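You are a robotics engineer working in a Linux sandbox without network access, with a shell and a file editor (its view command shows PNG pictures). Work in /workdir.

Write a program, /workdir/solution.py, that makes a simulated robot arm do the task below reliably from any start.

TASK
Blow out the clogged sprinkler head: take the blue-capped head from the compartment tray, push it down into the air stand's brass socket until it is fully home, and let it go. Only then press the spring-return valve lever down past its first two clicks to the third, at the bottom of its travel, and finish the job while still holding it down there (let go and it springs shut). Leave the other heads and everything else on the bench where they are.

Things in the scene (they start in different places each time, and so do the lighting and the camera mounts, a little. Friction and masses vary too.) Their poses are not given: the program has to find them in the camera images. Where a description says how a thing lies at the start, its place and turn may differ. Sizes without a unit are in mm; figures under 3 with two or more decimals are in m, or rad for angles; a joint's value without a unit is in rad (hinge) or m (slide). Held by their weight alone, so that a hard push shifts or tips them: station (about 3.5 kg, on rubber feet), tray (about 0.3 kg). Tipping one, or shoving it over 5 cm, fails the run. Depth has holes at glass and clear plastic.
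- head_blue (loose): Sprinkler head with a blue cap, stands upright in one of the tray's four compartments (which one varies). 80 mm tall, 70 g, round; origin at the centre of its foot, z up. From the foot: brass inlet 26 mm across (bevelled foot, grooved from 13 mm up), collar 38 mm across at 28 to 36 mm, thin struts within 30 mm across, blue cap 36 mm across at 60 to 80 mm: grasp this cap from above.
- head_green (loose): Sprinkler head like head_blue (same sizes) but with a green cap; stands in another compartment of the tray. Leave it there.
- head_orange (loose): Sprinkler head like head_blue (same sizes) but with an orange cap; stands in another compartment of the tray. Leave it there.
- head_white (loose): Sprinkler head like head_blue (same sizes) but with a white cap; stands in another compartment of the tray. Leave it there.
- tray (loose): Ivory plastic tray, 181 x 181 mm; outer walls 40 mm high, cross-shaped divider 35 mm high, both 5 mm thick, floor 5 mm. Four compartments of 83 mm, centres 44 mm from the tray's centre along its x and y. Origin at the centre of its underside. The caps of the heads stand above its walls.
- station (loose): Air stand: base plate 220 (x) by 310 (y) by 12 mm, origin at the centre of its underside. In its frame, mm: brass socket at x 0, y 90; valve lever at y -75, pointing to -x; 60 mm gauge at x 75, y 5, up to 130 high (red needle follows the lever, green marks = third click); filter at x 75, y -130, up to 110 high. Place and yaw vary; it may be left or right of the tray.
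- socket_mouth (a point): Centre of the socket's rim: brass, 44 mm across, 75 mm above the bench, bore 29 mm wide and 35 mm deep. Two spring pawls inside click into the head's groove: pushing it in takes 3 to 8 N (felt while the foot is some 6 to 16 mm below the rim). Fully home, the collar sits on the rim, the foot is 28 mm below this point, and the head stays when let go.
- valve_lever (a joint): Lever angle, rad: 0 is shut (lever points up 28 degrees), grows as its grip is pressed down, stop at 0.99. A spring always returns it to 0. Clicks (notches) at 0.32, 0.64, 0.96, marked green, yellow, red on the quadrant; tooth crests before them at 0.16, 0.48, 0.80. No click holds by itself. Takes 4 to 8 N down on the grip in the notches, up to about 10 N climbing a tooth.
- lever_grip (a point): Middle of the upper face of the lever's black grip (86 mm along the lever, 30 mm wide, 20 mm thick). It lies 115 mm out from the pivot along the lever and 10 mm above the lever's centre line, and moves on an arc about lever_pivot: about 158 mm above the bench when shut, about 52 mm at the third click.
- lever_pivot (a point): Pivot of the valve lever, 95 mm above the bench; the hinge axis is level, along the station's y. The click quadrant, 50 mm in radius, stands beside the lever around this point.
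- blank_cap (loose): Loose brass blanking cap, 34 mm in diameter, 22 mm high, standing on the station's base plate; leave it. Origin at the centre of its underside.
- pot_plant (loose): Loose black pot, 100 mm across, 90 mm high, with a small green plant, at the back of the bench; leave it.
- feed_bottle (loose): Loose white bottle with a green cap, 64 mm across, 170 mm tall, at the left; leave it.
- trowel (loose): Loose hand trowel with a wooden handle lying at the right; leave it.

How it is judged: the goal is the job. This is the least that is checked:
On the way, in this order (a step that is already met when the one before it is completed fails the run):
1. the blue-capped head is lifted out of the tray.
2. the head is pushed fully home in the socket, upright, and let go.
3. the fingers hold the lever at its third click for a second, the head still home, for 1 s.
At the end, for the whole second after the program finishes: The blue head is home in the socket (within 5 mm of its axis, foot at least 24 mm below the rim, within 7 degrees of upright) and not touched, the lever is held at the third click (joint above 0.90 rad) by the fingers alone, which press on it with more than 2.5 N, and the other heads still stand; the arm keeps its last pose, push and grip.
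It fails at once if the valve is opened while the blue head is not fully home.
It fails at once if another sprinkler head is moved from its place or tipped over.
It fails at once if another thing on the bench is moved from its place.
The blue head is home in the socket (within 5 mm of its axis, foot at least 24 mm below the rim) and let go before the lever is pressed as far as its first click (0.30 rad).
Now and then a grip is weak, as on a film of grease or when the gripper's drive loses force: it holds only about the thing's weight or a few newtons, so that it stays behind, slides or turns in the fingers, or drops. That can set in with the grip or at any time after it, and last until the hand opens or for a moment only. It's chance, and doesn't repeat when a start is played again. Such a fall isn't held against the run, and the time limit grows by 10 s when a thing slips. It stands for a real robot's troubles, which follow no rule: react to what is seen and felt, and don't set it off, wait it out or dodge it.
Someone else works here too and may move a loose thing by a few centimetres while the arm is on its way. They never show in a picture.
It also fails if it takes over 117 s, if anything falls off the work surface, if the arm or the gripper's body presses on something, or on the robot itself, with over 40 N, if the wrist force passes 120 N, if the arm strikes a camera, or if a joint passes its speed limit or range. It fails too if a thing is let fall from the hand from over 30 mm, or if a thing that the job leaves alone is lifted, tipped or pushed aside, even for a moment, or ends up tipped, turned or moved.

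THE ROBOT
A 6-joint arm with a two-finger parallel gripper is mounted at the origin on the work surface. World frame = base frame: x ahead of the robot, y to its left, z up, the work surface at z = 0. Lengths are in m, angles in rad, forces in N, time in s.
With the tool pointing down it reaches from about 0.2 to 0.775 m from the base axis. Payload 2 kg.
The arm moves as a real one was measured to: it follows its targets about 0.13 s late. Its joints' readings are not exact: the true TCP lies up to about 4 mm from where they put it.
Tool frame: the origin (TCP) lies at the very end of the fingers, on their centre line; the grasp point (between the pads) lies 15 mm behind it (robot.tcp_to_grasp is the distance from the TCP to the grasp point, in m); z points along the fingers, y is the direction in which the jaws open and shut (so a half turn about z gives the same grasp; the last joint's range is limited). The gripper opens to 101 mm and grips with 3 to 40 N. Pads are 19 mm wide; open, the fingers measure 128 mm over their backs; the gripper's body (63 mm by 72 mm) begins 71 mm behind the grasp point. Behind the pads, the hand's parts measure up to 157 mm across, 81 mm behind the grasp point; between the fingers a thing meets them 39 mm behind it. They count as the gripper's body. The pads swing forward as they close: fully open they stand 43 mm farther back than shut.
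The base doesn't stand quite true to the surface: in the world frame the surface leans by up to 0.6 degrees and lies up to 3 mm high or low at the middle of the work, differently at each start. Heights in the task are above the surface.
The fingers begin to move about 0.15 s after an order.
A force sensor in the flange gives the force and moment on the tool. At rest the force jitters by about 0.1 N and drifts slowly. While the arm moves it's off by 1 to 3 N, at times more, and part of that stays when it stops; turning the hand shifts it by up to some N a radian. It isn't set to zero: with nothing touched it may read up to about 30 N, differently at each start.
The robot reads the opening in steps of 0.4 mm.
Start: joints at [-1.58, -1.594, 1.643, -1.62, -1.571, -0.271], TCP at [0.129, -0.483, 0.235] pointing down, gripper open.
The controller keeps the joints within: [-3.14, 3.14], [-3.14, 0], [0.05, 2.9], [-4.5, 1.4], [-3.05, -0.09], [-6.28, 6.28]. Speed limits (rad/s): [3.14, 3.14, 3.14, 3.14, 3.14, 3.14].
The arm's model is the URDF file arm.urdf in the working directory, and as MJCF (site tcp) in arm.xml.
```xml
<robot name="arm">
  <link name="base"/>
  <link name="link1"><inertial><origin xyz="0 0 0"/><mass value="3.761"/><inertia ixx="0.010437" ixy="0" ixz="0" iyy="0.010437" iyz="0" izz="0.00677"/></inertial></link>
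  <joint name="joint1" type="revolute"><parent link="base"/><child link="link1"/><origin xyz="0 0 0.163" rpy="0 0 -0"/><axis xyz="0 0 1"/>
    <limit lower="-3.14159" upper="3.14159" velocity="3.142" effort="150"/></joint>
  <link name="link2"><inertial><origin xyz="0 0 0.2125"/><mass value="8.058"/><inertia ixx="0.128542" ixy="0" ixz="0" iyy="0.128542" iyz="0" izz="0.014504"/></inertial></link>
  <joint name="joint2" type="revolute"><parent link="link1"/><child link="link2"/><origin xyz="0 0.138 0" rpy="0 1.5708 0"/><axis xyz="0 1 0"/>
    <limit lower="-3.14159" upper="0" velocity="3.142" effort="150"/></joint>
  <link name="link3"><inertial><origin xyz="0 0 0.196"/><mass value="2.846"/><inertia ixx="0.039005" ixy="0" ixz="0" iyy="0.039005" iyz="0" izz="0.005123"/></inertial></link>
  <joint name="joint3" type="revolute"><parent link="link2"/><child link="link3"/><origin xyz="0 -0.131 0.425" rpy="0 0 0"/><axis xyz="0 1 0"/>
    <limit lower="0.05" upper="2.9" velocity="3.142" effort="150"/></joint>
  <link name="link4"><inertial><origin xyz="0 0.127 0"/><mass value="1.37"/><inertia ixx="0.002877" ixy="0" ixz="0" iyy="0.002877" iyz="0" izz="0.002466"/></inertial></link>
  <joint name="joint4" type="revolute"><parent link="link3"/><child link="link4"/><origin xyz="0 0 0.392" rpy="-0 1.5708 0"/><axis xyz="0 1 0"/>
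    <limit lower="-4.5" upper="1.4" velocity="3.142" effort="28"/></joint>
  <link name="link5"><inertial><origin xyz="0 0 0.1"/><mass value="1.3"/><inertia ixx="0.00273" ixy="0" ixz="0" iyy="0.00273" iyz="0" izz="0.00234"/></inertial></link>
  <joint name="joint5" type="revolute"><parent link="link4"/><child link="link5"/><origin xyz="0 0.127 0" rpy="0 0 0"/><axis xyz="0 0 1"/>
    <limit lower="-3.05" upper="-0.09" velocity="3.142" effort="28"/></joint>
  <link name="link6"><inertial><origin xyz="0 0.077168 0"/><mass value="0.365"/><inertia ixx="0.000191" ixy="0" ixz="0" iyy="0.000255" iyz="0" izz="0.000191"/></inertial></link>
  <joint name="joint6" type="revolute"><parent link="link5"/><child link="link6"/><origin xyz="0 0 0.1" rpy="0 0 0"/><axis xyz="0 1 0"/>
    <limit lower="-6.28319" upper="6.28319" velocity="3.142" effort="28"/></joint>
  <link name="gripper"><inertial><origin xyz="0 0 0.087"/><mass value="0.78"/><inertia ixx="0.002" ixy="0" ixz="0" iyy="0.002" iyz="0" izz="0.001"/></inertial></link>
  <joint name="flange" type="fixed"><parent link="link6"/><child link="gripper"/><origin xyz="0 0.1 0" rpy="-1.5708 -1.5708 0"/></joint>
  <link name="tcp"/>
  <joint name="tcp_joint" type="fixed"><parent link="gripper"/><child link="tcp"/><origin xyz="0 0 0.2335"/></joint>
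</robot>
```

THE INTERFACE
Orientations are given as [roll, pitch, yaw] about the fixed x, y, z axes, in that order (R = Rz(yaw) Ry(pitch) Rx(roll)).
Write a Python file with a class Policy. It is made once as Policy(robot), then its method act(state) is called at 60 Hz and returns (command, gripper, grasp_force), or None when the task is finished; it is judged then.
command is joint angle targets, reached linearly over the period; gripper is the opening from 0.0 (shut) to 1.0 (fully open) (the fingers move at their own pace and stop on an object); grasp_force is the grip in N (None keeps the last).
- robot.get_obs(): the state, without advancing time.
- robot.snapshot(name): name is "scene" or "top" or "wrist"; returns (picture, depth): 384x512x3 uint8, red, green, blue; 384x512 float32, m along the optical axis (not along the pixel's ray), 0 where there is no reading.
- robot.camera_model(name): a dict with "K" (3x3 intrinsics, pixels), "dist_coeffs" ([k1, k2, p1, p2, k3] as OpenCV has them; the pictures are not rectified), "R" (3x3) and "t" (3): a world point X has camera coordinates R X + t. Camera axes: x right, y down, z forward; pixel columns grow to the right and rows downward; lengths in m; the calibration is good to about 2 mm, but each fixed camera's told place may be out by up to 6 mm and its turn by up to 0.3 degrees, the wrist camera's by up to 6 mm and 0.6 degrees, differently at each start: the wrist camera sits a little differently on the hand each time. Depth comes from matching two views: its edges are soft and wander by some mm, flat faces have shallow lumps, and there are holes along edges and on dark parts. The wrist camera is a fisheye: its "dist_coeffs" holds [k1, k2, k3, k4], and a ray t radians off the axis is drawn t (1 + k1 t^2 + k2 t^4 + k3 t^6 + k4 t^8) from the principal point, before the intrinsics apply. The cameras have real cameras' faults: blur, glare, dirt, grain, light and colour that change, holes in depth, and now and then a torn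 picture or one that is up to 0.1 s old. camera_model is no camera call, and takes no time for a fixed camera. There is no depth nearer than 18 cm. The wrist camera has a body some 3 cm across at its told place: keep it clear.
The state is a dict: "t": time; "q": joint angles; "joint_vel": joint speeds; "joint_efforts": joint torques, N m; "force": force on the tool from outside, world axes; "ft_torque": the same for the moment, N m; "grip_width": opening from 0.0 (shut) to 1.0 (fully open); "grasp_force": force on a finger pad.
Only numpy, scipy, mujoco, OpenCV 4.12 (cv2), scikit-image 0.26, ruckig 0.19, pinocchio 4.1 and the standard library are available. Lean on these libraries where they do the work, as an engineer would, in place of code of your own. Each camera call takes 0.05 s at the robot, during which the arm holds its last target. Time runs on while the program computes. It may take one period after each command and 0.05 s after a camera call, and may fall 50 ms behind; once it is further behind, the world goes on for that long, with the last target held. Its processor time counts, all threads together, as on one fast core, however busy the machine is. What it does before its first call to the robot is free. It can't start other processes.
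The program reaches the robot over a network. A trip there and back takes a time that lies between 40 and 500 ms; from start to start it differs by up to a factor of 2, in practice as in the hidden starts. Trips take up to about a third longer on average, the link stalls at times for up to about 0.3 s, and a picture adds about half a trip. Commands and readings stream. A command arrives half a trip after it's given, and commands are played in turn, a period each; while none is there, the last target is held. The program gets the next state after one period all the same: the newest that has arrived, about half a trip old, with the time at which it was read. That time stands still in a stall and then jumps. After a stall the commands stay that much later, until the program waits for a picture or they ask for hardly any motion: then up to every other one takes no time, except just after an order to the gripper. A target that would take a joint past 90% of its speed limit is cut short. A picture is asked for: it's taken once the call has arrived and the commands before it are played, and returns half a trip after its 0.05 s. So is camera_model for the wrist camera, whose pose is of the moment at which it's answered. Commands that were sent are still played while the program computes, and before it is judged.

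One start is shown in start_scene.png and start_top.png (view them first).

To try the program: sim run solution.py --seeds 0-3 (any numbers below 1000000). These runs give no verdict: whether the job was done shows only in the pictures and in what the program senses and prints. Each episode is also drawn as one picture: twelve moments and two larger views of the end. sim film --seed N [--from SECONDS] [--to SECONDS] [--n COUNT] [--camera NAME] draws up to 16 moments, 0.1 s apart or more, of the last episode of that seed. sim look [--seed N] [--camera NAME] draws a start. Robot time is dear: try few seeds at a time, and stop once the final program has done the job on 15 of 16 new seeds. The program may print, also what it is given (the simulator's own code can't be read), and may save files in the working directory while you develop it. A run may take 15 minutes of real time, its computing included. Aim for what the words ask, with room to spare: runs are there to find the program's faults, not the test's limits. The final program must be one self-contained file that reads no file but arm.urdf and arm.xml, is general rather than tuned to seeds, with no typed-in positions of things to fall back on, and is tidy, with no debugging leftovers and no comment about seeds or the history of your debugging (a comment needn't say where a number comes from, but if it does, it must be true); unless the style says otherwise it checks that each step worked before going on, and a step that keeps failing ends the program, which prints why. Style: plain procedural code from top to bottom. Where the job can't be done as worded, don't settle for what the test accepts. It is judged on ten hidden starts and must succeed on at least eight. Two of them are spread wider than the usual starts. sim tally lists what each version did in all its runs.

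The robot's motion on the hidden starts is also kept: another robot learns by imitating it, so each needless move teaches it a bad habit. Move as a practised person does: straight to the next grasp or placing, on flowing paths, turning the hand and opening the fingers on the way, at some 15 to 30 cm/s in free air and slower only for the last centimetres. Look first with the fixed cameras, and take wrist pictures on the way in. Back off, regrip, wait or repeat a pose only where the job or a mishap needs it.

View /workdir/start_scene.png

View /workdir/start_top.png

```bash
cd /workdir; ls -la; cat arm.xml; sim --help; sim run --help; sim look --help; sim film --help; nproc
```

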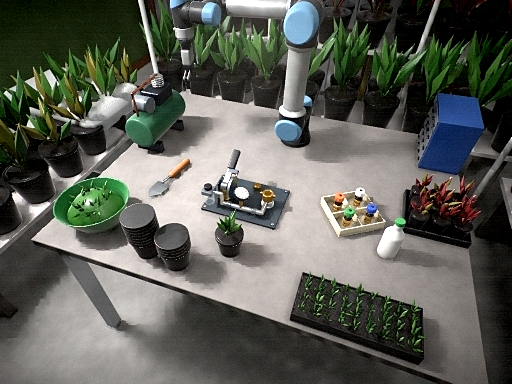

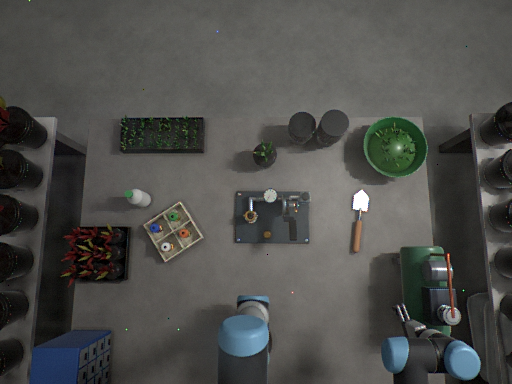

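```text
total 668
drwxr-xr-x  3 agent agent   4096 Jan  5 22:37 .
drwxr-xr-x 23 root  root    4096 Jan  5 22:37 ..
-rw-r--r--  1 agent agent   2854 Jan  1  1970 arm.urdf
-rw-r--r--  1 agent agent   1909 Jan  1  1970 arm.xml
drwxr-xr-x  2 agent agent   4096 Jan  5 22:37 pics
-rw-r--r--  1 agent agent 374285 Jan  1  1970 start_scene.png
-rw-r--r--  1 agent agent 284737 Jan  1  1970 start_top.png
<mujoco model="arm">
  <compiler angle="radian" eulerseq="XYZ"/>
  <worldbody>
    <body name="link1" pos="0 0 0.163" euler="0 0 -0">
      <joint name="joint1" axis="0 0 1" range="-3.14159 3.14159" armature="2.91"/>
      <inertial pos="0 0 0" mass="3.761" fullinertia="0.010437 0.010437 0.00677 0 0 0"/>
      <body name="link2" pos="0 0.138 0" euler="0 1.5708 0">
        <joint name="joint2" axis="0 1 0" range="-3.14159 0" armature="2.91"/>
        <inertial pos="0 0 0.2125" mass="8.058" fullinertia="0.128542 0.128542 0.014504 0 0 0"/>
        <body name="link3" pos="0 -0.131 0.425" euler="0 0 0">
          <joint name="joint3" axis="0 1 0" range="0.05 2.9" armature="2.58"/>
          <inertial pos="0 0 0.196" mass="2.846" fullinertia="0.039005 0.039005 0.005123 0 0 0"/>
          <body name="link4" pos="0 0 0.392" euler="-0 1.5708 0">
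            <joint name="joint4" axis="0 1 0" range="-4.5 1.4" armature="0.302"/>
            <inertial pos="0 0.127 0" mass="1.37" fullinertia="0.002877 0.002877 0.002466 0 0 0"/>
            <body name="link5" pos="0 0.127 0" euler="0 0 0">
              <joint name="joint5" axis="0 0 1" range="-3.05 -0.09" armature="0.297"/>
              <inertial pos="0 0 0.1" mass="1.3" fullinertia="0.00273 0.00273 0.00234 0 0 0"/>
              <body name="link6" pos="0 0 0.1" euler="0 0 0">
                <joint name="joint6" axis="0 1 0" range="-6.28319 6.28319" armature="0.292"/>
                <inertial pos="0 0.077168 0" mass="0.365" fullinertia="0.000191 0.000255 0.000191 0 0 0"/>
                <body name="gripper" pos="0 0.1 0" euler="-1.5708 -1.5708 0">
                  <inertial pos="0 0 0.087" mass="0.78" diaginertia="0.002 0.002 0.001"/>
                  <site name="tcp" pos="0 0 0.2335"/>
                </body>
              </body>
            </body>
          </body>
        </body>
      </body>
    </body>
  </worldbody>
</mujoco>usage: sim [-h] {run,look,film,tally} ...

positional arguments:
  {run,look,film,tally}

options:
  -h, --help            show this help message and exit
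usage: sim run [-h] [--seeds SEEDS] [--film] program

positional arguments:
  program

options:
  -h, --help     show this help message and exit
  --seeds SEEDS
  --film
usage: sim look [-h] [--seed SEED] [--camera CAMERA]

options:
  -h, --help       show this help message and exit
  --seed SEED
  --camera CAMERA
usage: sim film [-h] [--seed SEED] [--from START] [--to STOP] [--n N]
                [--camera CAMERA]

options:
  -h, --help       show this help message and exit
  --seed SEED
  --from START
  --to STOP
  --n N
  --camera CAMERA
4
```

```bash
cd /workdir; mkdir -p data dev; cat > dev/grab.py <<'E'
import numpy as np, pickle, time, os
class Policy:
    def __init__(s, robot):
        s.r=robot
    def act(s, st):
        r=s.r
        d={'st':st}
        print([a for a in dir(r) if not a.startswith('_')], r.tcp_to_grasp)
        for n in ('scene','top','wrist'):
            t0=r.get_obs()['t']
            im=r.snapshot(n); t1=r.get_obs()['t']; m=r.camera_model(n); t2=r.get_obs()['t']
            d[n]=(im[0],im[1],m)
            print(n,t0,t1,t2)
        k=len([f for f in os.listdir('data') if f.startswith('g')])
        pickle.dump(d,open('data/g%d.pkl'%time.time_ns(),'wb'))
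        print(st)
        return None
E
sim run dev/grab.py --seeds 0-7; ls data pics; sim look --seed 0 --camera wrist
```

```text
seed 0: ran (3.53 s)
  peaks (forces smoothed over 0.04 s; joint_speed as a share of its limit): {'wrist_N': 0.03, 'joint_speed': 0.0}
  printed:
    ['IKError', 'camera_model', 'get_obs', 'snapshot', 'tcp_to_grasp'] 0.015
    scene 0.0 0.4083 0.4083
    top 0.4083 1.0 1.0
    wrist 1.0 1.6417 2.0167
    {'t': 0.0, 'q': array([-1.580328, -1.593912,  1.643448, -1.620288, -1.5708  , -0.271368]), 'joint_vel': array([ 0.00110469, -0.00046443, -0.00225397, -0.00110862, -0.00157708,
           -0.0005011 ]), 'joint_efforts': array([-7.59789103e-02, -2.11739256e+01, -2.25290381e+01, -2.40931464e+00,
           -1.00808425e-02,  1.76024854e-03]), 'force': array([ 3.0049045 ,  5.29843753, -8.84445509]), 'ft_torque': array([ 0.182968  , -0.01947395,  0.05097744]), 'grasp_force': 0.0, 'grip_width': 0.9985119047619048}
seed 1: ran (3.34 s)
  peaks (forces smoothed over 0.04 s; joint_speed as a share of its limit): {'wrist_N': 0.03, 'joint_speed': 0.0}
  printed:
    ['IKError', 'camera_model', 'get_obs', 'snapshot', 'tcp_to_grasp'] 0.015
    scene 0.0 0.3833 0.3833
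    top 0.3833 0.9167 0.9167
    wrist 0.9167 1.5083 1.8667
    {'t': 0.0, 'q': array([-1.580292, -1.593888,  1.6434  , -1.620324, -1.570788, -0.271284]), 'joint_vel': array([-0.00022243,  0.00071719, -0.00190929, -0.00022928,  0.00213553,
            0.0014031 ]), 'joint_efforts': array([ 1.96948743e-01, -2.14400598e+01, -2.25091983e+01, -2.39795801e+00,
            8.74050036e-03,  4.13325219e-03]), 'force': array([ 0.65724498, -5.39124169, -2.28983823]), 'ft_torque': array([ 0.01491444, -0.00196226,  0.01642197]), 'grasp_force': 0.0, 'grip_width': 0.9985119047619048}
seed 2: ran (4.48 s)
  peaks (forces smoothed over 0.04 s; joint_speed as a share of its limit): {'wrist_N': 0.02, 'joint_speed': 0.0}
  printed:
    ['IKError', 'camera_model', 'get_obs', 'snapshot', 'tcp_to_grasp'] 0.015
    scene 0.0 0.575 0.575
    top 0.575 1.425 1.425
    wrist 1.425 2.2583 2.8583
    {'t': 0.0, 'q': array([-1.580256, -1.593888,  1.643424, -1.620288, -1.570824, -0.27126 ]), 'joint_vel': array([-0.00078821, -0.00095503,  0.00063648,  0.00141697,  0.00061156,
           -0.0013629 ]), 'joint_efforts': array([-1.41495956e-01, -2.11266761e+01, -2.25315977e+01, -2.41151443e+00,
           -1.30609138e-02, -3.21059920e-03]), 'force': array([-0.22893339, -1.77478701, -7.68057847]), 'ft_torque': array([ 0.03225632, -0.11718123,  0.02676282]), 'grasp_force': 0.0, 'grip_width': 0.9985119047619048}
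seed 3: ran (3.13 s)
  peaks (forces smoothed over 0.04 s; joint_speed as a share of its limit): {'wrist_N': 0.02, 'joint_speed': 0.0}
  printed:
    ['IKError', 'camera_model', 'get_obs', 'snapshot', 'tcp_to_grasp'] 0.015
    scene 0.0 0.3583 0.3583
    top 0.3583 0.85 0.85
    wrist 0.85 1.3333 1.675
    {'t': 0.0, 'q': array([-1.58028 , -1.593888,  1.6434  , -1.6203  , -1.570752, -0.271296]), 'joint_vel': array([-0.00172695,  0.00094503,  0.0004075 ,  0.0011638 , -0.0001669 ,
           -0.00088157]), 'joint_efforts': array([-2.55660631e-01, -2.12976493e+01, -2.25220577e+01, -2.39993474e+00,
           -2.49780631e-02, -6.31966481e-04]), 'force': array([2.6042882 , 0.21948236, 0.69235863]), 'ft_torque': array([-0.00645694, -0.03294526,  0.02420665]), 'grasp_force': 0.0, 'grip_width': 0.9985119047619048}
seed 4: ran (3.09 s)
  peaks (forces smoothed over 0.04 s; joint_speed as a share of its limit): {'wrist_N': 0.02, 'joint_speed': 0.0}
  printed:
    ['IKError', 'camera_model', 'get_obs', 'snapshot', 'tcp_to_grasp'] 0.015
    scene 0.0 0.3667 0.3667
    top 0.3667 0.8417 0.8417
    wrist 0.8417 1.3 1.6417
    {'t': 0.0, 'q': array([-1.580292, -1.593888,  1.643412, -1.620276, -1.570788, -0.271308]), 'joint_vel': array([-0.00028619,  0.0002954 , -0.00165033,  0.00103832, -0.00189193,
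            0.00072778]), 'joint_efforts': array([ 1.62260014e-01, -2.14978686e+01, -2.25094641e+01, -2.39476866e+00,
           -4.02397277e-03, -2.44061185e-03]), 'force': array([-6.74227203, -0.77309534, -1.91919486]), 'ft_torque': array([-0.03717383,  0.18620444,  0.06287399]), 'grasp_force': 0.0, 'grip_width': 0.9985119047619048}
seed 5: ran (3.37 s)
  peaks (forces smoothed over 0.04 s; joint_speed as a share of its limit): {'wrist_N': 0.03, 'joint_speed': 0.0}
  printed:
    ['IKError', 'camera_model', 'get_obs', 'snapshot', 'tcp_to_grasp'] 0.015
    scene 0.0 0.5 0.5
    top 0.5 1.0167 1.0167
    wrist 1.0167 1.5417 1.8667
    {'t': 0.0, 'q': array([-1.58028 , -1.593912,  1.643412, -1.620348, -1.570776, -0.271344]), 'joint_vel': array([ 0.00038783,  0.00206485, -0.00119321, -0.00191466,  0.00041313,
           -0.00019119]), 'joint_efforts': array([-1.23584102e-01, -2.10663735e+01, -2.25430807e+01, -2.41119361e+00,
           -1.46557401e-02,  2.08744807e-03]), 'force': array([ 1.01403263, -6.15982577, -1.27618045]), 'ft_torque': array([-0.42370013, -0.03089781, -0.19279854]), 'grasp_force': 0.0, 'grip_width': 0.9985119047619048}
seed 6: ran (3.48 s)
  peaks (forces smoothed over 0.04 s; joint_speed as a share of its limit): {'wrist_N': 0.02, 'joint_speed': 0.0}
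  printed:
    ['IKError', 'camera_model', 'get_obs', 'snapshot', 'tcp_to_grasp'] 0.015
    scene 0.0 0.4333 0.4333
    top 0.4333 0.95 0.95
    wrist 0.95 1.625 1.9917
    {'t': 0.0, 'q': array([-1.580328, -1.593924,  1.643412, -1.620312, -1.570836, -0.27126 ]), 'joint_vel': array([-1.08508560e-03,  1.50393564e-03, -5.24016207e-05, -8.64163505e-04,
           -6.76610190e-04,  6.05399206e-04]), 'joint_efforts': array([ 1.31819691e-01, -2.13518173e+01, -2.25180830e+01, -2.39676882e+00,
            6.46076196e-03,  1.93159011e-03]), 'force': array([-2.56882624,  7.20228262,  0.76230986]), 'ft_torque': array([ 0.22256568,  0.09664809, -0.19660164]), 'grasp_force': 0.0, 'grip_width': 0.9985119047619048}
seed 7: ran (4.46 s)
  peaks (forces smoothed over 0.04 s; joint_speed as a share of its limit): {'wrist_N': 0.04, 'joint_speed': 0.0}
  printed:
    ['IKError', 'camera_model', 'get_obs', 'snapshot', 'tcp_to_grasp'] 0.015
    scene 0.0 0.5833 0.5833
    top 0.5833 1.4333 1.4333
    wrist 1.4333 2.35 2.8667
    {'t': 0.0, 'q': array([-1.580316, -1.593888,  1.6434  , -1.62036 , -1.570788, -0.271332]), 'joint_vel': array([-1.66701788e-03,  6.90669026e-05, -1.56304883e-04, -9.84744910e-05,
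            1.21345351e-03, -1.09722316e-03]), 'joint_efforts': array([-2.22176705e-01, -2.10733672e+01, -2.25389045e+01, -2.40354841e+00,
           -2.13202924e-02, -6.16727605e-03]), 'force': array([ 1.54351596, -5.02988887,  0.50023037]), 'ft_torque': array([-0.11547307, -0.04241793, -0.04638477]), 'grasp_force': 0.0, 'grip_width': 0.9985119047619048}
8 run
data:
g1799188651511790359.pkl
g1799188651851975046.pkl
g1799188651902705172.pkl
g1799188652458472080.pkl
g1799188657823311754.pkl
g1799188658106645236.pkl
g1799188658219206944.pkl
g1799188659234710367.pkl

pics:
picture: /workdir/pics/look_1.png
```

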